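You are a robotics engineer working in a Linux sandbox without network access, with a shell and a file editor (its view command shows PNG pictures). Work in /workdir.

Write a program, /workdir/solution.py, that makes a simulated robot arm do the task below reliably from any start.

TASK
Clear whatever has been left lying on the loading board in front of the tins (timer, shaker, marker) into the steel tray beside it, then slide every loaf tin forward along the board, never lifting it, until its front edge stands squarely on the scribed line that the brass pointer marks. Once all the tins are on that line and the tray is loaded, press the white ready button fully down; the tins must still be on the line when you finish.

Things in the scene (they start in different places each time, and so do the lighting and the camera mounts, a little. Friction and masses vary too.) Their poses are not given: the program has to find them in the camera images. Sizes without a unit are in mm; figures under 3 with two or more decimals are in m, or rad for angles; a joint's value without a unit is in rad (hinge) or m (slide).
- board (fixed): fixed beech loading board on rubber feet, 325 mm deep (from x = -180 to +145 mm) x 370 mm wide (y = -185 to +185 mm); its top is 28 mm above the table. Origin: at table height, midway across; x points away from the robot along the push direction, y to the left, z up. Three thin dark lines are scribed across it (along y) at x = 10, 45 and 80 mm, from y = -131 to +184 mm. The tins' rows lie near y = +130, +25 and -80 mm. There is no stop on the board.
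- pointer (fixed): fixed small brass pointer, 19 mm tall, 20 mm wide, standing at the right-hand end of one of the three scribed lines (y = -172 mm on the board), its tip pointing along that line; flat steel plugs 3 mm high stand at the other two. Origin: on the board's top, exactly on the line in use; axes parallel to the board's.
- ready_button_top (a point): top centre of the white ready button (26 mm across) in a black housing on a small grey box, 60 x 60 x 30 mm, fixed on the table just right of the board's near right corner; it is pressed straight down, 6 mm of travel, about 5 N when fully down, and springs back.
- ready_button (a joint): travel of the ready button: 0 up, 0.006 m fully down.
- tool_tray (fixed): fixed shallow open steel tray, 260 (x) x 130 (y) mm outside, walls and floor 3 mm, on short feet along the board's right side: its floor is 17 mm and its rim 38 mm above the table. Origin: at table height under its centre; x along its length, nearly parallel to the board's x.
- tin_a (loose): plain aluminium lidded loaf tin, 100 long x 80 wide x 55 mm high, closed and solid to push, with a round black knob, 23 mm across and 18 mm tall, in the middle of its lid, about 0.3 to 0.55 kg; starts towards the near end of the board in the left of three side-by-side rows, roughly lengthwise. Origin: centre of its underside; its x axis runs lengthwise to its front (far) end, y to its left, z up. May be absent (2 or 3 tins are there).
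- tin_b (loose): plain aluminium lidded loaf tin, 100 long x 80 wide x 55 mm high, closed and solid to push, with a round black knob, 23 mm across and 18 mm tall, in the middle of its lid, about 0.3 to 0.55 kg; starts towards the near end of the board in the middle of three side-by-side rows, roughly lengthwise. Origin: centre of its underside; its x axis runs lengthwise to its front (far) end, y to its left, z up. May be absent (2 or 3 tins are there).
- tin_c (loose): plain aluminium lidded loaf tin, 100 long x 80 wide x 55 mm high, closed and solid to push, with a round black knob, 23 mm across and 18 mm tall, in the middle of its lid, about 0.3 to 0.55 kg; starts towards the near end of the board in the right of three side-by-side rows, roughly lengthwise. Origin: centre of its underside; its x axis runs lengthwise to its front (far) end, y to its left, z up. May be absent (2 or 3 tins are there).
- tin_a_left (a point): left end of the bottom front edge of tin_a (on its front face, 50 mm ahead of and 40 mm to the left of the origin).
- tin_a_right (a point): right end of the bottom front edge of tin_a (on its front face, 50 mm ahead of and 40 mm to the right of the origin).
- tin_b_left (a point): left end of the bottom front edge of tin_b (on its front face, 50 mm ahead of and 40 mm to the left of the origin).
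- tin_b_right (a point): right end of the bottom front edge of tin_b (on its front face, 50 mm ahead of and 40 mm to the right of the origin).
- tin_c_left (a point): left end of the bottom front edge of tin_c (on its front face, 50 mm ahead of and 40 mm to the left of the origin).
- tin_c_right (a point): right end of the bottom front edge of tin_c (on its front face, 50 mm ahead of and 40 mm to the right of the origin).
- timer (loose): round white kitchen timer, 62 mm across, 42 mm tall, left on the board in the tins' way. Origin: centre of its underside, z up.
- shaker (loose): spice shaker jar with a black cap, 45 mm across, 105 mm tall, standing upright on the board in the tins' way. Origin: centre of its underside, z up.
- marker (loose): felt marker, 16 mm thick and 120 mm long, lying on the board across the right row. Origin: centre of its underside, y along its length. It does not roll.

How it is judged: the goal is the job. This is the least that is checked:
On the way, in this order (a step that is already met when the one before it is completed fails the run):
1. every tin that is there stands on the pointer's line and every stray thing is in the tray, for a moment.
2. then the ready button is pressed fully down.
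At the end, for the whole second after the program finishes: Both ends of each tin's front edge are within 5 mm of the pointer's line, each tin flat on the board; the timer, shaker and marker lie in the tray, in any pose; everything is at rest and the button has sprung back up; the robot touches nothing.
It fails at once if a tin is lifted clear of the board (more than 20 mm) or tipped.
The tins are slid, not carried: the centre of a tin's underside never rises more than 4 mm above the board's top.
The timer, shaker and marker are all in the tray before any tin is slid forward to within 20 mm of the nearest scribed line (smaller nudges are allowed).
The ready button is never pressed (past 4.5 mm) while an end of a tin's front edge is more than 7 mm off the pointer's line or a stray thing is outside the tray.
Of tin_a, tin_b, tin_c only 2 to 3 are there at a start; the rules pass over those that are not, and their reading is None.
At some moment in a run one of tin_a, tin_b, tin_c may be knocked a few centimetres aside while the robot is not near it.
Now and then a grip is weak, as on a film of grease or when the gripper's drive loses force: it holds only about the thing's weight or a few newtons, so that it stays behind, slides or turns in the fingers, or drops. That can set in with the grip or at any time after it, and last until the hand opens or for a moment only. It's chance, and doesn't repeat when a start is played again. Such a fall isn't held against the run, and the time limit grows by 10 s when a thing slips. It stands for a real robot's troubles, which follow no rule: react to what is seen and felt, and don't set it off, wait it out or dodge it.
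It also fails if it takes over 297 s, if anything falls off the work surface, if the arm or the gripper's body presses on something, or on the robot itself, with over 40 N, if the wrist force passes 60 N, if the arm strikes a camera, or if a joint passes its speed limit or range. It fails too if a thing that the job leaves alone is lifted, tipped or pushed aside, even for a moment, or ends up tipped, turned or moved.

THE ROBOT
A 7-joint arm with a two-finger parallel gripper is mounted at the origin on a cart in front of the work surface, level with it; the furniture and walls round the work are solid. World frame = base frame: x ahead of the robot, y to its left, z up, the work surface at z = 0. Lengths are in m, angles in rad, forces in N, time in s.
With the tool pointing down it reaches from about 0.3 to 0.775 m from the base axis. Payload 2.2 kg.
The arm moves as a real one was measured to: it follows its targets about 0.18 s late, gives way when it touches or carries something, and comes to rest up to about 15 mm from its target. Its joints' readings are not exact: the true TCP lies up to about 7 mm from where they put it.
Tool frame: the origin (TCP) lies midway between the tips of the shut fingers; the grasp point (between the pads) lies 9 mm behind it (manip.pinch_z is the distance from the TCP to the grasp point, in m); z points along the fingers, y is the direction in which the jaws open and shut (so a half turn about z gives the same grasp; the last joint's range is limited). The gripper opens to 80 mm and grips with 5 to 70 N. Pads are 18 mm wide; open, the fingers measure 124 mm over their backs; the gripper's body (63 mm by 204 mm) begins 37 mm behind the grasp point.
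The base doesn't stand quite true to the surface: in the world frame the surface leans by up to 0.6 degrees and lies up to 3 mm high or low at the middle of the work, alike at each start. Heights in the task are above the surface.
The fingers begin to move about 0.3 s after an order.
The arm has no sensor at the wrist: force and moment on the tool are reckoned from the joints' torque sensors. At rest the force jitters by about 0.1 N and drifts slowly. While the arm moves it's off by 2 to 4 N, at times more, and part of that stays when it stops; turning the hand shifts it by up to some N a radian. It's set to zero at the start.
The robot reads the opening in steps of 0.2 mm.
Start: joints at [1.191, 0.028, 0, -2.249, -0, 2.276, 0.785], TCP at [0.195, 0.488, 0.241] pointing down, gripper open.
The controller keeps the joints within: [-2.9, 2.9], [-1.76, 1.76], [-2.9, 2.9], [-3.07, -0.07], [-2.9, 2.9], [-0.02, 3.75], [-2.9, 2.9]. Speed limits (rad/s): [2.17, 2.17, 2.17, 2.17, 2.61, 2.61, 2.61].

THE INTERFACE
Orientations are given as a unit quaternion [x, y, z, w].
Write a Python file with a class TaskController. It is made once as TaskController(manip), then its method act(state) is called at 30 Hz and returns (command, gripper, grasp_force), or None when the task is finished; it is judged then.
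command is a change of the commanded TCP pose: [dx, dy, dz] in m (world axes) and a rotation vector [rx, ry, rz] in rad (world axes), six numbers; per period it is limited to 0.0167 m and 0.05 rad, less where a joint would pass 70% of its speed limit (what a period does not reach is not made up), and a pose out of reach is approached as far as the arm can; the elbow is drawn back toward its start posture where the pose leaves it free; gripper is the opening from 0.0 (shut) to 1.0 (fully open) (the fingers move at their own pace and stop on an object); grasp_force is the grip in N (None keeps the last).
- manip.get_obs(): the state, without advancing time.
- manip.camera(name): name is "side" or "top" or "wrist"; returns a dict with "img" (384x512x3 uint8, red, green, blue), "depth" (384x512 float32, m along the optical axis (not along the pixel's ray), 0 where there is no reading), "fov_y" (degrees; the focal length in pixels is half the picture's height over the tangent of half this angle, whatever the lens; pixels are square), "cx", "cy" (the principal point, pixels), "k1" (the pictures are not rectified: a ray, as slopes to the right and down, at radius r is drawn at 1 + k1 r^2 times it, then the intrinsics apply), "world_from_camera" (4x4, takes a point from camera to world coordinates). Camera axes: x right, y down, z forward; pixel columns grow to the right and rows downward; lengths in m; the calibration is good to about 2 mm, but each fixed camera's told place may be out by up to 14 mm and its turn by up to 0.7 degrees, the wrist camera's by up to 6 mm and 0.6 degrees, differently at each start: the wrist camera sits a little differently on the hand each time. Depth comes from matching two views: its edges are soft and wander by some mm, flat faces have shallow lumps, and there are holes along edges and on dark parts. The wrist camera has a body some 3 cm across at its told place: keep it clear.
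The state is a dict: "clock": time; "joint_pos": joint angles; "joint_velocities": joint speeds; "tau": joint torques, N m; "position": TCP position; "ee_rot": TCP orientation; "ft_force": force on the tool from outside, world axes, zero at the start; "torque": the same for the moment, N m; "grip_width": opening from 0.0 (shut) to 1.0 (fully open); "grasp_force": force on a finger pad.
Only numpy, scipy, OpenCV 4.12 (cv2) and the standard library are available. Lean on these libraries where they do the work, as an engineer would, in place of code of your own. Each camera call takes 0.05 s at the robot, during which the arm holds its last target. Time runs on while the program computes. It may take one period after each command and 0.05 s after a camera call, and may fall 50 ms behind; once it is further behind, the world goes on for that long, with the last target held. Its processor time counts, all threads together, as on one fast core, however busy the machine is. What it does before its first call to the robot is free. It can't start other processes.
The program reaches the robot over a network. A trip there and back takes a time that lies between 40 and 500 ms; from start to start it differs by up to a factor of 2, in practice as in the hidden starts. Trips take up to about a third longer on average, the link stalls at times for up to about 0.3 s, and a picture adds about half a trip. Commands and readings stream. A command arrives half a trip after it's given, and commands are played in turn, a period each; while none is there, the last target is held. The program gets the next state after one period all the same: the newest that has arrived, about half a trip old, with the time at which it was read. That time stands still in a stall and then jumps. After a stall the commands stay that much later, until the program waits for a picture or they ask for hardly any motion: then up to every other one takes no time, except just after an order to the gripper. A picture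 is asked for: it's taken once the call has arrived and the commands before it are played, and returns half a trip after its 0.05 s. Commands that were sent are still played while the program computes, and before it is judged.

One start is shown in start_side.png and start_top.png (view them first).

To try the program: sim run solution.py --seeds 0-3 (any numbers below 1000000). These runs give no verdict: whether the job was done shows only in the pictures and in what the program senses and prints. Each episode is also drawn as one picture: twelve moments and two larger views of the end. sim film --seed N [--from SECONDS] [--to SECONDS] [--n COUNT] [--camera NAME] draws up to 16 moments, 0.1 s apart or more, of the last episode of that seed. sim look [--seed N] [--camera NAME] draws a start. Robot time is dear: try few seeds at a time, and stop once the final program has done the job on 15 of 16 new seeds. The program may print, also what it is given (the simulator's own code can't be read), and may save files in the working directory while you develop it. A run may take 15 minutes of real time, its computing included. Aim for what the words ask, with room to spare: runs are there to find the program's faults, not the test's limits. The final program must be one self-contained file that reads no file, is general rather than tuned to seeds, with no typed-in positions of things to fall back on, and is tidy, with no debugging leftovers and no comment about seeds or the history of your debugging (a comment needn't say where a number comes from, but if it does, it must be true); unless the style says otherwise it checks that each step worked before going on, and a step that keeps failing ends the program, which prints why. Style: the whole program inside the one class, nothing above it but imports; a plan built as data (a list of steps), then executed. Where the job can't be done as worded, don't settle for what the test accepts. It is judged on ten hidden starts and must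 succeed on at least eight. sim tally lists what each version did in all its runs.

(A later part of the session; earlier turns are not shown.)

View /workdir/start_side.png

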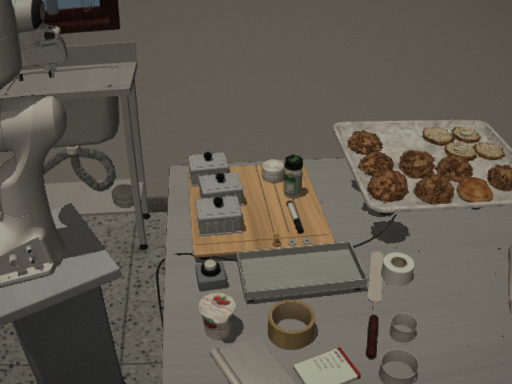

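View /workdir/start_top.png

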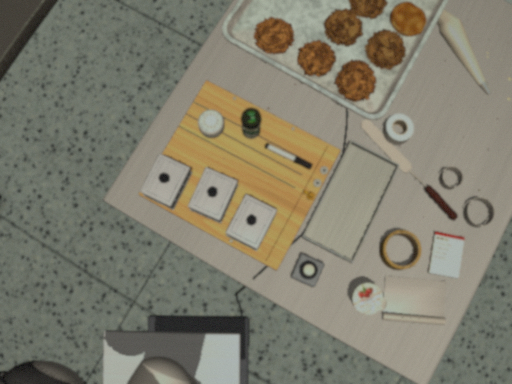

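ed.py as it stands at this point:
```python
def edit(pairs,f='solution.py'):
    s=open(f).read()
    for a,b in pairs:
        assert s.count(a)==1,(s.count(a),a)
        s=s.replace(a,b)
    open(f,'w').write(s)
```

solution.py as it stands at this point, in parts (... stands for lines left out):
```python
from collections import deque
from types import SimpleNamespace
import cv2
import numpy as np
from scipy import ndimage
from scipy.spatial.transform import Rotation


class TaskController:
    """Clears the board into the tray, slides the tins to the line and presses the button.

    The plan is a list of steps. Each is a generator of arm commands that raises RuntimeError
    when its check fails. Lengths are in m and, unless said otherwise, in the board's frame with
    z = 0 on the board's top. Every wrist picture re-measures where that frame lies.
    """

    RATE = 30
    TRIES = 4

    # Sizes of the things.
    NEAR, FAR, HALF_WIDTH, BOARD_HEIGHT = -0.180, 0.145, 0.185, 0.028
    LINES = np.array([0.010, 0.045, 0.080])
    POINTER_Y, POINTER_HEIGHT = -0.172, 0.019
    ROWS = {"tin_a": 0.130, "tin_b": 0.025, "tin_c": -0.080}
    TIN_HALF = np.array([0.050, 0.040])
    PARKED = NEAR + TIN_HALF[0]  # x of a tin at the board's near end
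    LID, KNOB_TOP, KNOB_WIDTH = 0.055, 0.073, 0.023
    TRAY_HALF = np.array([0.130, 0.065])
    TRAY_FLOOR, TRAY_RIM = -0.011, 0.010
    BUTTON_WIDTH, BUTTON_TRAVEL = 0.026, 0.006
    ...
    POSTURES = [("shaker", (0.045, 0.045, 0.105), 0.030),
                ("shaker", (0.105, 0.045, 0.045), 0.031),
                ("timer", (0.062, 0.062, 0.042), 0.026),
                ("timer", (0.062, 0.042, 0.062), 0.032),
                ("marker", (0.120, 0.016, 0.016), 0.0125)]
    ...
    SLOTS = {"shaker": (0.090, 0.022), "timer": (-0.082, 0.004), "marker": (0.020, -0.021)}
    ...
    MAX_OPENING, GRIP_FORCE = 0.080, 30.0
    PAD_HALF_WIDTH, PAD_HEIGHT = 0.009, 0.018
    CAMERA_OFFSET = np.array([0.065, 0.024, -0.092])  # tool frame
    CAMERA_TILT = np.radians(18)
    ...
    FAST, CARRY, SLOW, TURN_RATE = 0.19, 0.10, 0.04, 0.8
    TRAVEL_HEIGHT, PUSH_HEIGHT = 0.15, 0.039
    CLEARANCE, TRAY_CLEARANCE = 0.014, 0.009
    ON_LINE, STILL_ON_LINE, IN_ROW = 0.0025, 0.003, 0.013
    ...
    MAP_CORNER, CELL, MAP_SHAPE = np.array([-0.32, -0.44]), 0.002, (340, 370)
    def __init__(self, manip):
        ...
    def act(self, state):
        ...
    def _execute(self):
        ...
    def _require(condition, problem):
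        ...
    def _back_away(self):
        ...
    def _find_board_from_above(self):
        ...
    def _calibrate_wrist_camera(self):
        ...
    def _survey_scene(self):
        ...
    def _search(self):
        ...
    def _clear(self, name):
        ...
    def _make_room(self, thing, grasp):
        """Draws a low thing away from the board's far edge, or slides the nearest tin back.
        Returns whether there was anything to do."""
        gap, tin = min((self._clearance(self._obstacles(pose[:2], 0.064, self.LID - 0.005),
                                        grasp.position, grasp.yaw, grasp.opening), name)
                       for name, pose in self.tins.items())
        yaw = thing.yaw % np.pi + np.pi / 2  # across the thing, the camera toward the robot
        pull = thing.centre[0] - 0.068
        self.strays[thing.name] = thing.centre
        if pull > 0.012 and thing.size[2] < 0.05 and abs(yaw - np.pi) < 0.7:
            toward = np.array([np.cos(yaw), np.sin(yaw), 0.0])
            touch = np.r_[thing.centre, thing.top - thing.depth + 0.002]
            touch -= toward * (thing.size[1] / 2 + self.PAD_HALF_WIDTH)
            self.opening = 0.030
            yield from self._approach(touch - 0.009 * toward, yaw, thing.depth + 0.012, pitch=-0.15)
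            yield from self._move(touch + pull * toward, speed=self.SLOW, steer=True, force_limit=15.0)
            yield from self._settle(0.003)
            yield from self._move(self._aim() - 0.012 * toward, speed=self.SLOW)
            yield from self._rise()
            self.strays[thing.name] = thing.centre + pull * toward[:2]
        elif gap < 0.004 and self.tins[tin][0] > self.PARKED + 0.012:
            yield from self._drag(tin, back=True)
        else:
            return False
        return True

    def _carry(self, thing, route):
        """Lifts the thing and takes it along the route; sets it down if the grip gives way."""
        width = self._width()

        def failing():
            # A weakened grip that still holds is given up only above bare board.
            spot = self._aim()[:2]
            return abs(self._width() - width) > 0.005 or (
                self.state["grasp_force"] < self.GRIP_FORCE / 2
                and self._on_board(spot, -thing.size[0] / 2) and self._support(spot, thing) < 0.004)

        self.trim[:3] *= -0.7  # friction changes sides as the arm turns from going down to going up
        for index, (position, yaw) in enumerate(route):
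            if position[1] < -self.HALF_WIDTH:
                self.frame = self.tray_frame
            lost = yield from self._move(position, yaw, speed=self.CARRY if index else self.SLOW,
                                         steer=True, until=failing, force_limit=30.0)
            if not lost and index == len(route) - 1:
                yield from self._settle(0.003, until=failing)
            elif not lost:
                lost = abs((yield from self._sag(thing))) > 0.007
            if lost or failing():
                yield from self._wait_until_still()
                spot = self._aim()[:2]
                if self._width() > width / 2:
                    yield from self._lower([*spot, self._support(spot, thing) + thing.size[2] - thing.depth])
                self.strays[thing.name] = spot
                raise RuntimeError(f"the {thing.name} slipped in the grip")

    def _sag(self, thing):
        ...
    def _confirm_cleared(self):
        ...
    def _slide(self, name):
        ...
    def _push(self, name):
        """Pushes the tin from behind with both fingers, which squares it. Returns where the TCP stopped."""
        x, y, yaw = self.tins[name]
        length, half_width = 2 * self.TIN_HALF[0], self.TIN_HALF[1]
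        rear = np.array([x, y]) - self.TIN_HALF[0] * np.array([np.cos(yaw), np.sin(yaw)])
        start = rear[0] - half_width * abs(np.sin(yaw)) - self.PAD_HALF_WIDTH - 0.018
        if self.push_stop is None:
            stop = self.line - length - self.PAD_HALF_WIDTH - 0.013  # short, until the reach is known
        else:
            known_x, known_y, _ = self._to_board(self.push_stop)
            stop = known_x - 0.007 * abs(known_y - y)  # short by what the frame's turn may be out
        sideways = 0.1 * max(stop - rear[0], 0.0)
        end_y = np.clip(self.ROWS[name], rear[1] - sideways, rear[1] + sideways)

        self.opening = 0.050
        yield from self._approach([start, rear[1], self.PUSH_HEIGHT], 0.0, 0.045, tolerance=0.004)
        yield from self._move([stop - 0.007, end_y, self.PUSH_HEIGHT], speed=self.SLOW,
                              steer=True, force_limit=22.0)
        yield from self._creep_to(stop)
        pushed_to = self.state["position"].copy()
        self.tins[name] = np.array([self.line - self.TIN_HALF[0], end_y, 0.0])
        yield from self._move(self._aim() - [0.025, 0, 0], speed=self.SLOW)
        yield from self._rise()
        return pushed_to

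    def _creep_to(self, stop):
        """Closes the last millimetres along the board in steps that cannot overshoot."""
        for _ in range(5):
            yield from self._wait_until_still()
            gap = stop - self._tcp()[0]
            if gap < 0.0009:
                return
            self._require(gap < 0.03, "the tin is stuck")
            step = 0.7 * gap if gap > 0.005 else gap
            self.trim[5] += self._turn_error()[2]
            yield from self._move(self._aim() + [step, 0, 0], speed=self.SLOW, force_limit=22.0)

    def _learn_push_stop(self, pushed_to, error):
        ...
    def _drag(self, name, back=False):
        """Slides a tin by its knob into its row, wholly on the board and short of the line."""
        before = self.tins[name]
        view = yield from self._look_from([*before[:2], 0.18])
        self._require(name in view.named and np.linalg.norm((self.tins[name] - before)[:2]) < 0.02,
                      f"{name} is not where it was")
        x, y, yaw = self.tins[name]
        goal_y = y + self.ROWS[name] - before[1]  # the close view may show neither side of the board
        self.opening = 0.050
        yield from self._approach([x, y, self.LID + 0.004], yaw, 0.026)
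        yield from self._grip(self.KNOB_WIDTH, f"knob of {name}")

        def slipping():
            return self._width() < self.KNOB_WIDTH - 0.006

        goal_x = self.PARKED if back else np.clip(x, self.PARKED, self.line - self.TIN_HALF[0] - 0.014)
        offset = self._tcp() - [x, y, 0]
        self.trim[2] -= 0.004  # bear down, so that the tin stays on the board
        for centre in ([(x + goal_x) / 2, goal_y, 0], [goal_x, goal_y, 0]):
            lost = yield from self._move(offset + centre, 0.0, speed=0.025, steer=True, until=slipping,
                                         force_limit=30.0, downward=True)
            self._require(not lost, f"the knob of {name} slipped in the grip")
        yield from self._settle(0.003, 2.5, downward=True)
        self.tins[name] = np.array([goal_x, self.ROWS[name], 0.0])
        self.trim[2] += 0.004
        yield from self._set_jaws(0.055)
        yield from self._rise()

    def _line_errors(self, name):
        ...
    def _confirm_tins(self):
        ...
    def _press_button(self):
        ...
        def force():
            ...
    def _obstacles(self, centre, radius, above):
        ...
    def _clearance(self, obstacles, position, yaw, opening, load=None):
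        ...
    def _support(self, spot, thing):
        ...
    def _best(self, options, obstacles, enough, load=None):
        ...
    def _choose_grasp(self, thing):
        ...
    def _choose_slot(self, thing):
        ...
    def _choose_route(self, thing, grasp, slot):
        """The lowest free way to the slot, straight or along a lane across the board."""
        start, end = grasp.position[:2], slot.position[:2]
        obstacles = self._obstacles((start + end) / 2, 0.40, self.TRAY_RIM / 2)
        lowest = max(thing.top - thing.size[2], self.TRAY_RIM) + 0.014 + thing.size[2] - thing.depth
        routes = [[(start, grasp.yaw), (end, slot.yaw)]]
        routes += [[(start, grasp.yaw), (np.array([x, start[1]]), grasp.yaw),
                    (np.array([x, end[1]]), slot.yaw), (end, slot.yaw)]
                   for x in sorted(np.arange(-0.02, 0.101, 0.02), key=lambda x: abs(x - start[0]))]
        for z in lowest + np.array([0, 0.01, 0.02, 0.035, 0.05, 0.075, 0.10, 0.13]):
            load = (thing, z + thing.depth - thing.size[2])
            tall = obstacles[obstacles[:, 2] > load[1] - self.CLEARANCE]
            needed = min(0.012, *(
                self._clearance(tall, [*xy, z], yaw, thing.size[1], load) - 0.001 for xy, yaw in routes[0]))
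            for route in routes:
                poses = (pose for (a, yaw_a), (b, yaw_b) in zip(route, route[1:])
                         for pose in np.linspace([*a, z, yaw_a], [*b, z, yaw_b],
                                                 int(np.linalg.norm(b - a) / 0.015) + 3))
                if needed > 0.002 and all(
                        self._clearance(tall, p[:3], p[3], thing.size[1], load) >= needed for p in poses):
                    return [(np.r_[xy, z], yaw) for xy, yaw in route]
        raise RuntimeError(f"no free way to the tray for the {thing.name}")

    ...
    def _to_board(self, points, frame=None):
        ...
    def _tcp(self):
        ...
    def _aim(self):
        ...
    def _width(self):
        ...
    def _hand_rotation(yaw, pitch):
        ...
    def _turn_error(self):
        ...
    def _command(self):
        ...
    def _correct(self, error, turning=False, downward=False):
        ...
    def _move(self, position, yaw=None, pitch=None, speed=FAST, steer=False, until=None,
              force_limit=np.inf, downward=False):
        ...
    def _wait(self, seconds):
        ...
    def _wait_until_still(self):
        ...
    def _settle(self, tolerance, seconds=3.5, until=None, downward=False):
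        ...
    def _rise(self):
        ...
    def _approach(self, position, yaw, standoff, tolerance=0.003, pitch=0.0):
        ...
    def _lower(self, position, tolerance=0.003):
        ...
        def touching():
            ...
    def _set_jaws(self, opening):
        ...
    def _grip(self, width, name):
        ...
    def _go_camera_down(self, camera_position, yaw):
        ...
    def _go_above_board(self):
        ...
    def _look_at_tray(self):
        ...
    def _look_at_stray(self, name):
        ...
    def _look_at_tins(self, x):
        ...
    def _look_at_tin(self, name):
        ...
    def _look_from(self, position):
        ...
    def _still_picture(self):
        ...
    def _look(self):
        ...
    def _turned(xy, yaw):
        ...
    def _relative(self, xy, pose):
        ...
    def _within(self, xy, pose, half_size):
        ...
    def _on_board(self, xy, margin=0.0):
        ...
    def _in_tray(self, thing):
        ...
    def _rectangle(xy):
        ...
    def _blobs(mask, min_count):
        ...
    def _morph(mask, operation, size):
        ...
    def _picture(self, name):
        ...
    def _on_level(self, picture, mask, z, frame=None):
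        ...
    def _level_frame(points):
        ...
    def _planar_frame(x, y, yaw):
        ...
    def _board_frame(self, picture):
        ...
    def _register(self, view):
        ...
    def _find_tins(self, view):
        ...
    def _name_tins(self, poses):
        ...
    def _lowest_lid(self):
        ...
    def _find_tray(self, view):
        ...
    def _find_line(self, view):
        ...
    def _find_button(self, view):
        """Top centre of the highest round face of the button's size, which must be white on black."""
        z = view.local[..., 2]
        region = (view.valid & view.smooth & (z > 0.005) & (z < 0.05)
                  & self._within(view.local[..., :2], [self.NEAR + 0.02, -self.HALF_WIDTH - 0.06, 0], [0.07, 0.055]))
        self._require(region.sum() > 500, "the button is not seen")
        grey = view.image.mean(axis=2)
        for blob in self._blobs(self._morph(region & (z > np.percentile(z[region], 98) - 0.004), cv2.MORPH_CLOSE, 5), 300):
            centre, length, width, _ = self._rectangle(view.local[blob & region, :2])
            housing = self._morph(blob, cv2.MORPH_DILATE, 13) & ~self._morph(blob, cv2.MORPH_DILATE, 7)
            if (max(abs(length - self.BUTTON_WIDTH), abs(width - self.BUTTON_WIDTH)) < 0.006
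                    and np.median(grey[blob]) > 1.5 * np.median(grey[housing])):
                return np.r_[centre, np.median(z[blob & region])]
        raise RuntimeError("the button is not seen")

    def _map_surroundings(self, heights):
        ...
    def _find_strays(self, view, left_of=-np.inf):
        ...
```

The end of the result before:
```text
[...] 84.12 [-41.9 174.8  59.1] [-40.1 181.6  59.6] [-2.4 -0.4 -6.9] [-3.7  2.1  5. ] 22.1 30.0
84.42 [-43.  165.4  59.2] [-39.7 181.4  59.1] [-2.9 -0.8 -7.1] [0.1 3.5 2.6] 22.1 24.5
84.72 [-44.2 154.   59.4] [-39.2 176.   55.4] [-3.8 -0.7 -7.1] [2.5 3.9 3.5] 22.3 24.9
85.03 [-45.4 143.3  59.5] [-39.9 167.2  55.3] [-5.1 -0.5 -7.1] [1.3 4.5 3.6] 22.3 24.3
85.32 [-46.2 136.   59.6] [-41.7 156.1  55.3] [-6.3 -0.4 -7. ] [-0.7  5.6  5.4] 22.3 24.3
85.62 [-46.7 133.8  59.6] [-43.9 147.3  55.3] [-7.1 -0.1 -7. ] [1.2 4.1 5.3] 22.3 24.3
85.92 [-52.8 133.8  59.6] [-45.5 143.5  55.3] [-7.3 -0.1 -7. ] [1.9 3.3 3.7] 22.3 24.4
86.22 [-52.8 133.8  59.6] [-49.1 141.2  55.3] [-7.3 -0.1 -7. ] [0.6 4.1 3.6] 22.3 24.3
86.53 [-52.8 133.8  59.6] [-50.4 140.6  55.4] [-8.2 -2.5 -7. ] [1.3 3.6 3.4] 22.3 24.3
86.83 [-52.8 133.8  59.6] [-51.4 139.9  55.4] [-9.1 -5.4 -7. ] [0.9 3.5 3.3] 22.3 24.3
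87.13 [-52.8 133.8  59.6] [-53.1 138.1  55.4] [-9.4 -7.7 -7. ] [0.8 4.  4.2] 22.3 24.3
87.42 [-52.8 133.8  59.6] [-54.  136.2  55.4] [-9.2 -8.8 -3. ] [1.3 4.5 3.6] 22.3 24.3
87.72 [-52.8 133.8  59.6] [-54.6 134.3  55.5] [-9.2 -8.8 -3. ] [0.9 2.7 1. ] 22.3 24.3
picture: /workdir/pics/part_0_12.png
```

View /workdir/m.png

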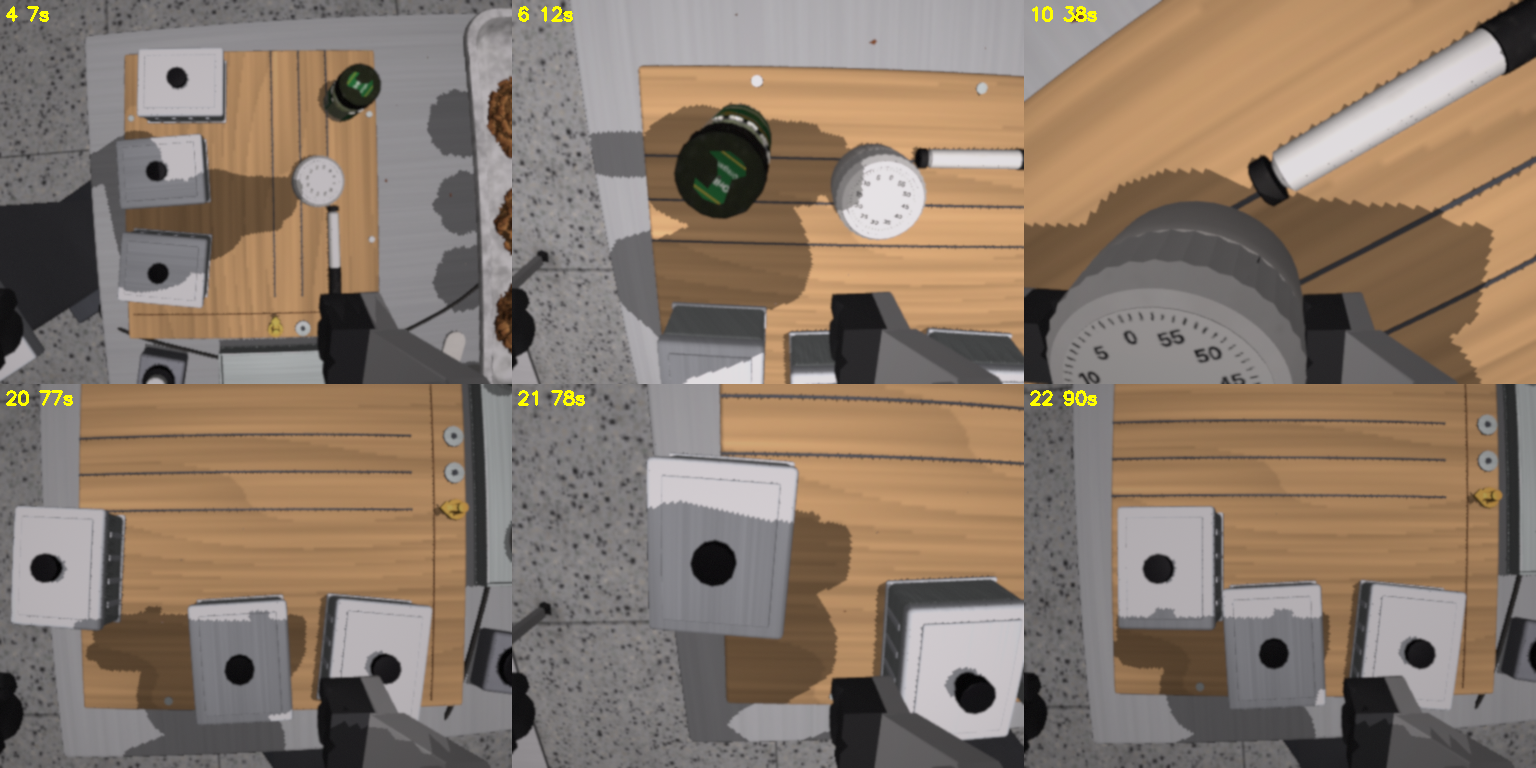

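```bash
cd /workdir; python3 - <<'E'
from ed import edit
edit([
("""        self.opening = 0.050
        yield from self._approach([x, y, self.LID + 0.004], yaw, 0.026)""","""        self.opening = 0.046
        yield from self._approach([x, y, self.LID + 0.006], yaw, 0.024)"""),
("self._set_jaws(0.055)","self._set_jaws(0.040)"),
("np.arange(-0.02, 0.101, 0.02)","np.arange(-0.02, 0.101, 0.01)"),
("in steps that cannot overshoot","in steps, waiting for the arm after each"),
("Every wrist picture re-measures where that frame lies.","Each look with the wrist camera re-measures that frame."),
("""        for blob in self._blobs(self._morph(region & (z > np.percentile(z[region], 98) - 0.004), cv2.MORPH_CLOSE, 5), 300):
""","""        highest = region & (z > np.percentile(z[region], 98) - 0.004)
        for blob in self._blobs(self._morph(highest, cv2.MORPH_CLOSE, 5), 300):
"""),
("""        self.trim[:3] *= -0.7""","""        self.trim[:3] *= -0.7"""),
("""pitch=-0.15)
""","""pitch=-lean)
"""),
("""            self.opening = 0.030
""","""            self.opening, lean = 0.030, 0.15  # leaning keeps the wrist off what stands beyond the board
"""),
])
E
awk 'length>120{print FILENAME": "FNR}' solution.py; wc solution.py; sed -n '520,$p' solution.py
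```

```bash
cd /workdir; sim run solution.py --seeds 100-103
```

```text
 1033  6067 56692 solution.py
        upright = thing.size[2] > 0.08
        z = self.TRAY_FLOOR + thing.size[2] - thing.depth + 0.001
        opening = thing.size[1] + (0.028 if upright else 0.012)
        wanted = np.array(self.SLOTS[thing.name])
        spots = wanted + np.mgrid[-20:21, -10:11].reshape(2, -1).T * [0.010, 0.007]
        options = []
        for turn in np.radians([0, 90, 180]):
            room = self.TRAY_HALF - np.abs(self._turned(np.array(thing.size[:2]), turn)) / 2 - 0.009
            for spot in spots[np.all(np.abs(spots) <= room, axis=1)]:
                xy = self.tray[:2] + self._turned(spot, self.tray[2])
                cost = 0.2 * np.linalg.norm(spot - wanted) + 0.002 * turn
                options += [SimpleNamespace(position=np.r_[xy, z + drop], yaw=self.tray[2] + turn,
                                            opening=opening, cost=cost + 0.4 * drop)
                            for drop in ([0.0] if upright else [0.0, 0.012, 0.024])]
        obstacles = self._obstacles(self.tray[:2], 0.22, self.TRAY_FLOOR + 0.007)
        blurred_wall = (self._within(obstacles[:, :2], self.tray, self.TRAY_HALF - 0.003)
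                        & ~self._within(obstacles[:, :2], self.tray, self.TRAY_HALF - 0.011)
                        & (obstacles[:, 2] < self.TRAY_RIM + 0.004))
        obstacles = obstacles[~blurred_wall]
        return self._best(options, obstacles, self.TRAY_CLEARANCE, (thing, self.TRAY_FLOOR))

    def _choose_route(self, thing, grasp, slot):
        """The lowest free way to the slot, straight or along a lane across the board."""
        start, end = grasp.position[:2], slot.position[:2]
        obstacles = self._obstacles((start + end) / 2, 0.40, self.TRAY_RIM / 2)
        lowest = max(thing.top - thing.size[2], self.TRAY_RIM) + 0.014 + thing.size[2] - thing.depth
        routes = [[(start, grasp.yaw), (end, slot.yaw)]]
        routes += [[(start, grasp.yaw), (np.array([x, start[1]]), grasp.yaw),
                    (np.array([x, end[1]]), slot.yaw), (end, slot.yaw)]
                   for x in sorted(np.arange(-0.02, 0.101, 0.01), key=lambda x: abs(x - start[0]))]
        for z in lowest + np.array([0, 0.01, 0.02, 0.035, 0.05, 0.075, 0.10, 0.13]):
            load = (thing, z + thing.depth - thing.size[2])
            tall = obstacles[obstacles[:, 2] > load[1] - self.CLEARANCE]
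            needed = min(0.012, *(
                self._clearance(tall, [*xy, z], yaw, thing.size[1], load) - 0.001 for xy, yaw in routes[0]))
            for route in routes:
                poses = (pose for (a, yaw_a), (b, yaw_b) in zip(route, route[1:])
                         for pose in np.linspace([*a, z, yaw_a], [*b, z, yaw_b],
                                                 int(np.linalg.norm(b - a) / 0.015) + 3))
                if needed > 0.002 and all(
                        self._clearance(tall, p[:3], p[3], thing.size[1], load) >= needed for p in poses):
                    return [(np.r_[xy, z], yaw) for xy, yaw in route]
        raise RuntimeError(f"no free way to the tray for the {thing.name}")

    # ------------------------------------------------------------------ motion

    def _to_board(self, points, frame=None):
        frame = self.frame if frame is None else frame
        return (points - frame[:3, 3]) @ frame[:3, :3]

    def _tcp(self):
        return self._to_board(self.state["position"])

    def _aim(self):
        return self._to_board(self.target[:3])

    def _width(self):
        return self.state["grip_width"] * self.MAX_OPENING

    @staticmethod
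    def _hand_rotation(yaw, pitch):
        return Rotation.from_euler("xyz", [np.pi, -pitch, yaw])

    def _turn_error(self):
        actual = Rotation.from_quat(self.state["ee_rot"])
        return (self._hand_rotation(*self.target[3:]) * actual.inv()).as_rotvec()

    def _command(self):
        """One period's change of the commanded pose, toward the trimmed target."""
        self.trail.append(self.target[:3].copy())
        position, rotation = self.sent
        wanted = Rotation.from_rotvec(self.trim[3:]) * self._hand_rotation(*self.target[3:])
        step, turn = self.target[:3] + self.trim[:3] - position, (wanted * rotation.inv()).as_rotvec()
        step *= 0.012 / max(np.linalg.norm(step), 0.012)
        turn *= 0.045 / max(np.linalg.norm(turn), 0.045)
        self.sent = (position + step, Rotation.from_rotvec(turn) * rotation)
        return np.r_[step, turn]

    def _correct(self, error, turning=False, downward=False):
        """Integrates the pose error into the trim. If downward, it never corrects upward."""
        if not self.fresh:
            return
        error = np.r_[np.clip(error, -0.008, [0.008, 0.008, 0.0 if downward else 0.008]),
                      np.zeros(3) if turning else self._turn_error()]
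        limit = np.repeat([0.022, 0.05], 3)
        self.trim = np.clip(self.trim + 1.5 * error / self.RATE, -limit, limit)

    def _move(self, position, yaw=None, pitch=None, speed=FAST, steer=False, until=None,
              force_limit=np.inf, downward=False):
        """Moves along a straight line, keeping the yaw and pitch unless they are given.
        Returns True if until() stopped it on the way."""
        start, trim, force = self.target.copy(), self.trim.copy(), self.state["ft_force"]
        yaw = start[3] if yaw is None else yaw + np.arctan2(self.frame[1, 0], self.frame[0, 0])
        pitch = start[4] if pitch is None else pitch
        change = np.r_[self.frame[:3, :3] @ position + self.frame[:3, 3], yaw, pitch] - start
        distance, angle = np.linalg.norm(change[:3]), np.linalg.norm(change[3:])
        self.heading = change[:3] @ self.frame[:3, :3] / max(distance, 1e-6)
        seconds = max(distance / speed, angle / self.TURN_RATE, np.sqrt(4 * distance), 0.2)
        for share in (1 - np.cos(np.linspace(0, np.pi, int(seconds * self.RATE) + 2)[1:])) / 2:
            self.target = start + share * change
            if steer and self.trail:
                # The arm runs late, so its error is taken from the nearest recent target.
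                errors = np.array(self.trail) - self.state["position"]
                self._correct(errors[np.linalg.norm(errors, axis=1).argmin()], angle > 0.03, downward)
            elif speed == self.FAST:
                self.trim = trim * (1 - share)
            yield self._command()
            self._require(np.linalg.norm(self.state["ft_force"] - force) < force_limit,
                          "the hand has run into something")
            if until is not None and until():
                return True
        return False

    def _wait(self, seconds):
        for _ in range(int(seconds * self.RATE)):
            yield self._command()

    def _wait_until_still(self):
        yield from self._wait(0.4)
        recent = deque(maxlen=5)
        for _ in range(self.RATE):
            if self.fresh:
                recent.append(self.state["position"])
            if len(recent) == recent.maxlen and np.linalg.norm(recent[-1] - recent[0]) < 0.0004:
                return
            yield self._command()

    def _settle(self, tolerance, seconds=3.5, until=None, downward=False):
        """Works off the error that joint friction leaves. Returns what remains."""
        yield from self._wait(0.45)
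        for _ in range(int(seconds * self.RATE)):
            error = self.target[:3] - self.state["position"]
            remaining = np.linalg.norm(error[:2] if downward else error)
            if remaining < tolerance or (until is not None and until()):
                break
            self._correct(error, downward=downward)
            yield self._command()
        return remaining

    def _rise(self):
        x, y, z = self._aim()
        if z < self.TRAVEL_HEIGHT - 0.03:
            yield from self._move([x, y, self.TRAVEL_HEIGHT - 0.02], speed=self.CARRY, steer=True)

    def _approach(self, position, yaw, standoff, tolerance=0.003, pitch=0.0):
        """Comes down from above, lines up at the standoff height and lowers the fingers."""
        x, y, z = position
        yield from self._move([x, y, max(z + standoff + 0.02, self.TRAVEL_HEIGHT - 0.02)], yaw, pitch)
        self.trim = self.descent_trim.copy()
        yield from self._wait(0.3)
        yield from self._move([x, y, z + standoff], speed=0.07, steer=True, force_limit=22.0)
        remaining = yield from self._settle(tolerance, downward=True)
        self._require(remaining < tolerance + 0.004, "the arm does not reach its target")
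        yield from self._lower(position, tolerance)
        self._require(self._tcp()[2] < z + 0.006, "the fingers have landed on something")
        self.descent_trim[:3] = (self.descent_trim[:3] + self.trim[:3]) / 2

    def _lower(self, position, tolerance=0.003):
        """Goes down slowly and stops early on touching something."""
        rest = self.state["ft_force"][2]

        def touching():
            return self.state["ft_force"][2] - rest > 8.0

        if not (yield from self._move(position, speed=0.025, steer=True, until=touching)):
            yield from self._settle(tolerance, 1.5, touching)
        if touching():
            self.target[2] = self.state["position"][2]

    def _set_jaws(self, opening):
        """Orders an opening and waits until the fingers have reached it or stopped on something."""
        self.opening = opening
        before, recent = self._width(), deque(maxlen=6)
        for _ in range(2 * self.RATE):
            yield self._command()
            if self.fresh:
                recent.append(self._width())
            stopped = len(recent) == recent.maxlen and np.ptp(recent) < 0.0005
            if stopped and (abs(self._width() - before) > 0.003 or abs(self._width() - opening) < 0.002):
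                return

    def _grip(self, width, name):
        yield from self._set_jaws(0.0)
        self._require(abs(self._width() - width) < 0.008,
                      f"the fingers closed to {self._width() * 1000:.0f} mm on the {name}")

    # ------------------------------------------------------------------ viewpoints

    def _go_camera_down(self, camera_position, yaw):
        """Puts the wrist camera at the position, looking straight down."""
        self.opening = self.MAX_OPENING
        offset = self._hand_rotation(yaw, self.CAMERA_TILT).apply(self.CAMERA_OFFSET)
        yield from self._move(camera_position - offset, yaw, self.CAMERA_TILT)

    def _go_above_board(self):
        yield from self._go_camera_down(np.array([0.0, 0.0, 0.52]), np.pi / 2)

    def _look_at_tray(self):
        self.frame = self.tray_frame
        yield from self._go_camera_down(np.array([0.05, -self.HALF_WIDTH - 0.10, 0.38]), 0.0)
        view = yield from self._look()
        self.tray_frame = self.frame
        return view

    def _look_at_stray(self, name):
        """A close look at where the thing was last seen. Returns the thing if it is there."""
        if name not in self.strays:
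            return None
        spot = self.strays.pop(name)
        tallest = max(size[2] for other, size, _ in self.POSTURES if other == name)
        view = yield from self._look_from([*spot, max(tallest + 0.10, self.TRAVEL_HEIGHT)])
        return next((thing for thing in self._find_strays(view) if thing.name == name and thing.misfit < 0.016
                     and np.linalg.norm(thing.centre - spot) < 0.05 and not self._in_tray(thing)), None)

    def _look_at_tins(self, x):
        """Looks straight down on tins whose centres are near x, so that both ends show alike."""
        yield from self._go_camera_down(np.array([np.clip(x, -0.13, 0.06), 0.02, 0.38]), 0.0)
        return (yield from self._look())

    def _look_at_tin(self, name):
        view = yield from self._look_at_tins(self.tins[name][0])
        if name not in view.named:
            yield from self._go_above_board()
            yield from self._look()
            view = yield from self._look_at_tins(self.tins[name][0])
        self._require(name in view.named, f"{name} is not seen")

    def _look_from(self, position):
        yield from self._move(position, 0.0, 0.0)
        return (yield from self._look())

    def _still_picture(self):
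        yield from self._wait(0.35)
        return self._picture("wrist")

    def _look(self):
        """Takes a wrist picture and updates the board's frame, the height map and the tins."""
        view = yield from self._still_picture()
        view.valid &= np.linalg.norm(view.points - view.pose[:3, 3], axis=2) > 0.145  # not the fingers
        self._register(view)
        view.local = self._to_board(view.points)
        index = np.floor((view.local[view.valid & view.smooth, :2] - self.MAP_CORNER) / self.CELL).astype(int)
        inside = np.all((index >= 0) & (index < self.MAP_SHAPE), axis=1)
        heights = np.full(self.MAP_SHAPE, -np.inf, np.float32)
        np.maximum.at(heights, tuple(index[inside].T), view.local[view.valid & view.smooth, 2][inside])
        view.heights = np.where(np.isfinite(heights), heights, ndimage.grey_closing(heights, 3))
        self.heights = np.maximum(np.where(np.isfinite(view.heights), view.heights, self.heights), self.fixtures)

        view.tins, view.named = self._find_tins(view), set()
        if max(len(self.tins), 1) < len(view.tins) <= len(self.ROWS):
            self.tins = dict(zip(self._name_tins(view.tins), view.tins))
        for pose in view.tins if self.tins else []:
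            if len(view.tins) == len(self.tins):
                name = list(self.tins)[sum(other[1] > pose[1] for other in view.tins)]
            else:
                name = min(self.tins, key=lambda n: abs(self.tins[n][1] - pose[1]))
            self.tins[name] = pose
            view.named.add(name)
        return view

    # ------------------------------------------------------------------ perception

    @staticmethod
    def _turned(xy, yaw):
        return xy @ np.array([[np.cos(yaw), np.sin(yaw)], [-np.sin(yaw), np.cos(yaw)]])

    def _relative(self, xy, pose):
        return self._turned(xy - pose[:2], -pose[2])

    def _within(self, xy, pose, half_size):
        return np.all(np.abs(self._relative(xy, pose)) <= half_size, axis=-1)

    def _on_board(self, xy, margin=0.0):
        half_size = np.array([(self.FAR - self.NEAR) / 2, self.HALF_WIDTH]) + margin
        return self._within(xy, [(self.NEAR + self.FAR) / 2, 0.0, 0.0], half_size)

    def _in_tray(self, thing):
        return self._within(thing.outline, self.tray, self.TRAY_HALF + 0.001).all()

    @staticmethod
    def _rectangle(xy):
        """Smallest rectangle round the points: centre, long side, short side and its long axis."""
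        centre, (a, b), angle = cv2.minAreaRect(xy.astype(np.float32))
        yaw = np.radians(angle) + (np.pi / 2 if a < b else 0.0)
        return np.array(centre), max(a, b), min(a, b), (yaw + np.pi / 2) % np.pi - np.pi / 2

    @staticmethod
    def _blobs(mask, min_count):
        """The mask's connected parts, largest first."""
        _, labels, stats, _ = cv2.connectedComponentsWithStats(mask.astype(np.uint8), connectivity=4)
        areas = stats[1:, cv2.CC_STAT_AREA]
        return [labels == k + 1 for k in np.argsort(-areas) if areas[k] >= min_count]

    @staticmethod
    def _morph(mask, operation, size):
        disc = cv2.getStructuringElement(cv2.MORPH_ELLIPSE, (size, size))
        return cv2.morphologyEx(mask.astype(np.uint8), operation, disc) > 0

    def _picture(self, name):
        """A picture with a world ray and a world point for each pixel."""
        shot = self.manip.camera(name)
        rows, columns = shot["depth"].shape
        if name not in self.rays:
            focal = rows / 2 / np.tan(np.radians(shot["fov_y"]) / 2)
            matrix = np.array([[focal, 0, shot["cx"]], [0, focal, shot["cy"]], [0, 0, 1]])
            pixels = np.indices((rows, columns), float)[::-1].reshape(2, -1).T
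            slopes = cv2.undistortPoints(pixels[:, None].copy(), matrix, np.array([shot["k1"], 0, 0, 0]))
            self.rays[name] = np.dstack([slopes.reshape(rows, columns, 2), np.ones((rows, columns))])
        pose = np.array(shot["world_from_camera"])
        if name == "wrist":
            pose[:3, 3] += pose[:3, :3] @ self.camera_shift
        depth = cv2.medianBlur(shot["depth"], 3)
        rays = self.rays[name] @ pose[:3, :3].T
        hue, saturation, _ = cv2.split(cv2.cvtColor(shot["img"], cv2.COLOR_RGB2HSV))
        step = cv2.morphologyEx(depth, cv2.MORPH_GRADIENT, np.ones((3, 3), np.uint8))
        return SimpleNamespace(image=shot["img"], pose=pose, rays=rays,
                               points=pose[:3, 3] + rays * depth[..., None], valid=depth > 0,
                               smooth=step < 0.022 * depth, wood=(hue > 4) & (hue < 40) & (saturation > 65))

    def _on_level(self, picture, mask, z, frame=None):
        """Where the rays of the masked pixels meet the level z."""
        origin = self._to_board(picture.pose[:3, 3], frame)
        rays = self._to_board(picture.pose[:3, 3] + picture.rays[mask], frame) - origin
        return origin[:2] + rays[:, :2] * (z - origin[2]) / rays[:, 2:]

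    @staticmethod
    def _level_frame(points):
        """A frame whose x-y plane is fitted to the points, outliers aside."""
        design, kept = np.c_[points[:, :2], np.ones(len(points))], np.ones(len(points), bool)
        for _ in range(4):
            plane = np.linalg.lstsq(design[kept], points[kept, 2], rcond=None)[0]
            misfit = np.abs(design @ plane - points[:, 2])
            kept = misfit <= 3 * np.median(misfit)
        frame = np.eye(4)
        frame[:3, :3], frame[2, 3] = Rotation.from_rotvec([plane[1], -plane[0], 0]).as_matrix(), plane[2]
        return frame

    @staticmethod
    def _planar_frame(x, y, yaw):
        frame = np.eye(4)
        frame[:3, :3], frame[:2, 3] = Rotation.from_euler("z", yaw).as_matrix(), (x, y)
        return frame

    def _board_frame(self, picture):
        """Finds the board, the largest wooden face at its height, in a picture that shows all of it."""
        low = picture.valid & (np.abs(picture.points[..., 2] - self.BOARD_HEIGHT) < 0.04)
        blobs = self._blobs(self._morph(picture.wood & low, cv2.MORPH_CLOSE, 5), 3000)
        self._require(blobs, "the board is not seen")
        wood = self._morph(blobs[0], cv2.MORPH_OPEN, 3)
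        level = self._level_frame(picture.points[wood & low][::5])
        centre, width, depth, yaw = self._rectangle(self._on_level(picture, wood, 0.0, level))
        self._require(abs(width - 2 * self.HALF_WIDTH) < 0.02 and abs(depth - self.FAR + self.NEAR) < 0.02,
                      f"the board seems to be {width * 1000:.0f} x {depth * 1000:.0f} mm")
        yaw += np.pi / 2 if self._turned(centre, -yaw)[1] > 0 else -np.pi / 2
        return level @ self._planar_frame(*centre, yaw) @ self._planar_frame(-(self.NEAR + self.FAR) / 2, 0, 0)

    def _register(self, view):
        """Refines the board's frame from as much of its face, lines and edges as the view shows."""
        local = self._to_board(view.points)
        face = view.valid & view.wood & self._on_board(local[..., :2], -0.008) & (np.abs(local[..., 2]) < 0.014)
        if face.sum() < 12000:
            return
        self.frame = self.frame @ self._level_frame(local[face][::7])
        red = view.image[..., 0].astype(np.float32)
        dark = red < 0.72 * cv2.morphologyEx(red, cv2.MORPH_CLOSE, np.ones((9, 9), np.uint8))
        z = self._to_board(view.points)[..., 2]
        level = view.valid & (np.abs(z) < 0.002)
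        lines = self._on_level(view, dark & self._morph(level, cv2.MORPH_ERODE, 5), 0.0)
        lines = lines[(lines[:, 1] > -0.128) & (lines[:, 1] < 0.178)]

        # Features: points, an axis and the value they should have on it. From beyond an edge the
        # board's side face shows too, and has to be cut off by its height.
        camera = self._to_board(view.pose[:3, 3])
        unhidden = ~self._morph((z > 0.006) & (z < camera[2] - 0.01), cv2.MORPH_DILATE, 11)
        features = [(lines, 0, x) for x in self.LINES]
        for axis, value in ((0, self.FAR), (1, self.HALF_WIDTH), (1, -self.HALF_WIDTH)):
            top = view.wood & (z > -0.003) if camera[axis] / value > 1.1 else view.wood
            edge = self._on_level(view, self._morph(top, cv2.MORPH_GRADIENT, 3) & unhidden, 0.0)
            features.append((edge[self._on_board(edge, 0.012)], axis, value))
        pose = np.zeros(3)
        for gate in (0.013, 0.008, 0.004, 0.003, 0.002):
            design, misfit = [np.diag([1, 1, 0.3])], [np.zeros(3)]
            for points, axis, value in features:
                points = self._relative(points, pose)
                points = points[np.abs(points[:, axis] - value) < gate]
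                lever = points[:, 0] if axis else -points[:, 1]
                design.append(np.c_[np.tile(np.eye(2)[axis], (len(points), 1)), lever])
                misfit.append(points[:, axis] - value)
            pose += np.linalg.lstsq(np.vstack(design), np.concatenate(misfit), rcond=None)[0]
        self.frame = self.frame @ self._planar_frame(*pose)

    def _find_tins(self, view):
        """Poses of the tins: found by their knobs, then fitted to the outlines of their lids."""
        region = self._on_board(self.cells, 0.05)
        lids = self.cells[region & (np.abs(view.heights - self.LID) < 0.005)]
        knobs = self._morph(region & (np.abs(view.heights - self.KNOB_TOP) < 0.008), cv2.MORPH_CLOSE, 5)
        raised = self._morph(view.valid & (view.local[..., 2] > self.LID - 0.010), cv2.MORPH_CLOSE, 5)
        outline = self._on_level(view, self._morph(raised, cv2.MORPH_GRADIENT, 3), self.LID - 0.003)
        poses = []
        for knob in self._blobs(knobs, 25):
            centre, size, _, _ = self._rectangle(self.cells[knob])
            lid = lids[np.linalg.norm(lids - centre, axis=1) < 0.066]
            yaws = np.radians(np.arange(-90, 90, 3))
            covered = [self._within(lid, [*centre, yaw], self.TIN_HALF).sum() for yaw in yaws]
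            if size > 0.035 or max(covered) * self.CELL ** 2 < 0.65 * 4 * self.TIN_HALF.prod():
                continue
            pose, growth = np.r_[centre, yaws[np.argmax(covered)]], 0.0
            for gate in (0.007, 0.005, 0.003, 0.003):
                points = self._relative(outline, pose)
                beyond = np.abs(points) - self.TIN_HALF - growth
                design, misfit = [np.diag([1, 1, 0.05, 2])], [np.zeros(4)]
                for axis in (0, 1):
                    on_side = (np.abs(beyond[:, axis]) < gate) & (beyond[:, 1 - axis] < -0.007)
                    side = np.sign(points[on_side, axis])
                    lever = points[on_side, 0] if axis else -points[on_side, 1]
                    design.append(np.c_[np.tile(np.eye(2)[axis], (len(side), 1)), lever, side])
                    misfit.append(side * beyond[on_side, axis])
                dx, dy, turn, grow = np.linalg.lstsq(np.vstack(design), np.concatenate(misfit), rcond=None)[0]
                pose += np.r_[self._turned(np.array([dx, dy]), pose[2]), turn]
                growth += grow
            poses.append(pose)
        return sorted(poses, key=lambda pose: -pose[1])

    def _name_tins(self, poses):
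        """Names for the tins, which come from left to right, after the rows they are in."""
        names = list(self.ROWS)
        if len(poses) == len(names):
            return names
        pairs = [names[:k] + names[k + 1:] for k in range(len(names))]
        return min(pairs, key=lambda pair: sum(abs(self.ROWS[n] - p[1]) for n, p in zip(pair, poses)))

    def _lowest_lid(self):
        """Lowest height that the top camera sees where the tins' lids were last measured."""
        picture = self._picture("top")
        spots = self._on_level(picture, picture.valid, self.LID, self.top_frame)
        heights = self._to_board(picture.points[picture.valid], self.top_frame)[:, 2]
        lids = [heights[self._within(spots, pose, self.TIN_HALF - 0.010)] for pose in self.tins.values()]
        return min(np.percentile(lid, 10) if len(lid) else 0.0 for lid in lids)

    def _find_tray(self, view):
        floor = (np.abs(view.heights - self.TRAY_FLOOR) < 0.005) & (self.cells[..., 1] < -self.HALF_WIDTH)
        blobs = self._blobs(self._morph(floor, cv2.MORPH_OPEN, 5), 3000)
        self._require(blobs, "the tray is not seen")
        centre, length, width, yaw = self._rectangle(self.cells[blobs[0]])
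        self._require(np.abs(np.array([length, width]) + 0.012 - 2 * self.TRAY_HALF).max() < 0.015,
                      f"the tray's floor seems to be {length * 1000:.0f} x {width * 1000:.0f} mm")
        return np.r_[centre, yaw]

    def _find_line(self, view):
        """The line at whose end something stands taller than a plug."""
        tops = []
        for x in self.LINES:
            spot = view.valid & (np.linalg.norm(view.local[..., :2] - [x, self.POINTER_Y], axis=2) < 0.009)
            self._require(spot.sum() > 30, "the end of a line is not seen")
            tops.append(np.percentile(view.local[spot, 2], 85))
        second, highest = np.sort(tops)[-2:]
        self._require(highest > second + 0.004, "the pointer cannot be told from the plugs")
        return self.LINES[np.argmax(tops)]

    def _find_button(self, view):
        """Top centre of the highest round face of the button's size, which must be white on black."""
        z = view.local[..., 2]
        region = (view.valid & view.smooth & (z > 0.005) & (z < 0.05)
                  & self._within(view.local[..., :2], [self.NEAR + 0.02, -self.HALF_WIDTH - 0.06, 0], [0.07, 0.055]))
        self._require(region.sum() > 500, "the button is not seen")
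        grey = view.image.mean(axis=2)
        highest = region & (z > np.percentile(z[region], 98) - 0.004)
        for blob in self._blobs(self._morph(highest, cv2.MORPH_CLOSE, 5), 300):
            centre, length, width, _ = self._rectangle(view.local[blob & region, :2])
            housing = self._morph(blob, cv2.MORPH_DILATE, 13) & ~self._morph(blob, cv2.MORPH_DILATE, 7)
            if (max(abs(length - self.BUTTON_WIDTH), abs(width - self.BUTTON_WIDTH)) < 0.006
                    and np.median(grey[blob]) > 1.5 * np.median(grey[housing])):
                return np.r_[centre, np.median(z[blob & region])]
        raise RuntimeError("the button is not seen")

    def _map_surroundings(self, heights):
        """Maps all that is not loose. The ground is infinite where no stray thing is sought."""
        near = self._on_board(self.cells, 0.08) | self._within(self.cells, self.tray, self.TRAY_HALF + 0.06)
        fixed = np.where(self._on_board(self.cells, 0.004), 0.0, heights)
        for pose in self.tins.values():
            fixed[self._within(self.cells, pose, self.TIN_HALF + 0.008)] = 0.0
        fixed[self._within(self.cells, [self.line, self.POINTER_Y, 0], [0.010, 0.014])] = self.POINTER_HEIGHT
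        fixed[self._within(self.cells, self.tray, self.TRAY_HALF)] = self.TRAY_RIM
        fixed[self._within(self.cells, self.tray, self.TRAY_HALF - 0.003)] = self.TRAY_FLOOR
        overhang = (self.cells[..., 0] > self.FAR + 0.010) & (heights > self.LID)
        fixed[overhang] = heights[overhang]
        ground = ndimage.grey_dilation(fixed, 5)
        self.fixtures, self.heights = fixed, np.maximum(self.heights, fixed)
        self.ground = np.where(near & np.isfinite(ground), ground, np.inf)

    def _find_strays(self, view, left_of=-np.inf):
        """The stray things in the view, tallest first, told apart by their sizes."""
        excess = view.heights - self.ground
        for pose in self.tins.values():
            excess[self._within(self.cells, pose, self.TIN_HALF + 0.005)] = 0.0
        things = {}
        for above, holes, thinnest in ((0.080, 9, 5), (0.026, 5, 25), (0.026, 5, 11), (0.008, 3, 3)):
            mask = self._morph(self._morph(excess > above, cv2.MORPH_CLOSE, holes), cv2.MORPH_OPEN, thinnest)
            for blob in self._blobs(mask, 120):
                outline, seen = self.cells[blob], blob & np.isfinite(excess)
                centre, length, width, yaw = self._rectangle(outline)
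                middle = seen & (np.linalg.norm(self.cells - centre, axis=2) < 0.02)
                middle = middle if middle.any() else seen
                size = np.array([length + self.CELL, width + self.CELL, np.percentile(excess[middle], 85)])
                misfits = [np.linalg.norm((size - posture[1]) * [0.4, 1, 0.7]) for posture in self.POSTURES]
                name, shape, depth = self.POSTURES[np.argmin(misfits)]
                cells = self._morph(blob, cv2.MORPH_DILATE, 7)
                excess[cells] = 0.0
                cells |= self._morph(blob, cv2.MORPH_DILATE, 17) & ~np.isfinite(view.heights)
                if centre[1] > left_of and min(misfits) < (things[name].misfit if name in things else 0.025):
                    things[name] = SimpleNamespace(
                        name=name, size=shape, depth=depth, centre=centre, yaw=yaw, outline=outline, cells=cells,
                        top=np.percentile(view.heights[middle], 85), misfit=min(misfits))
        return list(things.values())
```

```text
seed 100: ran (163.73 s, 1.03 s of it while the program computed)
  peaks (forces smoothed over 0.04 s; joint_speed as a share of its limit): {'wrist_N': 16.01, 'joint_speed': 0.64}
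  printed:
    Line at 45 mm; tin_a, tin_b, tin_c, shaker, timer, marker found.
    Front edges from the line, mm: {'tin_a': [0.7, -1.4], 'tin_b': [-0.6, -1.0], 'tin_c': [-0.5, -0.8]}
    Button pressed 7.3 mm down with 14 N.
    Front edges from the line, mm: {'tin_a': [0.2, -1.3], 'tin_b': [-0.7, -0.8], 'tin_c': [-0.4, -0.3]}
    Finished after 162 s.
seed 101: ran (156.29 s, 0.96 s of it while the program computed)
  peaks (forces smoothed over 0.04 s; joint_speed as a share of its limit): {'wrist_N': 15.5, 'joint_speed': 0.6}
  printed:
    Line at 80 mm; tin_a, tin_b, tin_c, shaker, timer, marker found.
    Front edges from the line, mm: {'tin_a': [1.2, -0.7], 'tin_b': [1.0, 1.8], 'tin_c': [-0.1, 1.3]}
    Button pressed 6.6 mm down with 13 N.
    Front edges from the line, mm: {'tin_a': [1.1, -0.6], 'tin_b': [1.2, 1.3], 'tin_c': [-0.1, 1.2]}
    Finished after 155 s.
seed 102: ran (177.57 s, 1.27 s of it while the program computed)
  peaks (forces smoothed over 0.04 s; joint_speed as a share of its limit): {'wrist_N': 19.15, 'joint_speed': 0.59}
  printed:
    Line at 45 mm; tin_a, tin_b, tin_c, shaker, timer, marker found.
    68 s: clear the marker, try 1: the marker slipped in the grip
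    Front edges from the line, mm: {'tin_a': [-0.2, -1.5], 'tin_b': [0.3, -1.3], 'tin_c': [0.0, -1.1]}
    Button pressed 5.9 mm down with 17 N.
    Front edges from the line, mm: {'tin_a': [-0.1, -1.4], 'tin_b': [-0.1, -0.5], 'tin_c': [-0.4, -0.6]}
    Finished after 176 s.
seed 103: ran (145.99 s, 0.63 s of it while the program computed)
  peaks (forces smoothed over 0.04 s; joint_speed as a share of its limit): {'wrist_N': 15.61, 'joint_speed': 0.56}
  printed:
    Line at 10 mm; tin_a, tin_b, tin_c, shaker, timer, marker found.
    Front edges from the line, mm: {'tin_a': [-0.6, -2.6], 'tin_b': [-0.4, -1.2], 'tin_c': [-0.4, -0.7]}
    Button pressed 6.3 mm down with 12 N.
    Front edges from the line, mm: {'tin_a': [-0.2, -2.0], 'tin_b': [-0.7, -1.4], 'tin_c': [-0.6, -1.3]}
    Finished after 144 s.
seed 100 drawn, picture: /workdir/pics/film_27_100.png
seed 101 drawn, picture: /workdir/pics/film_27_101.png
seed 102 drawn, picture: /workdir/pics/film_27_102.png
seed 103 drawn, picture: /workdir/pics/film_27_103.png
4 run
```

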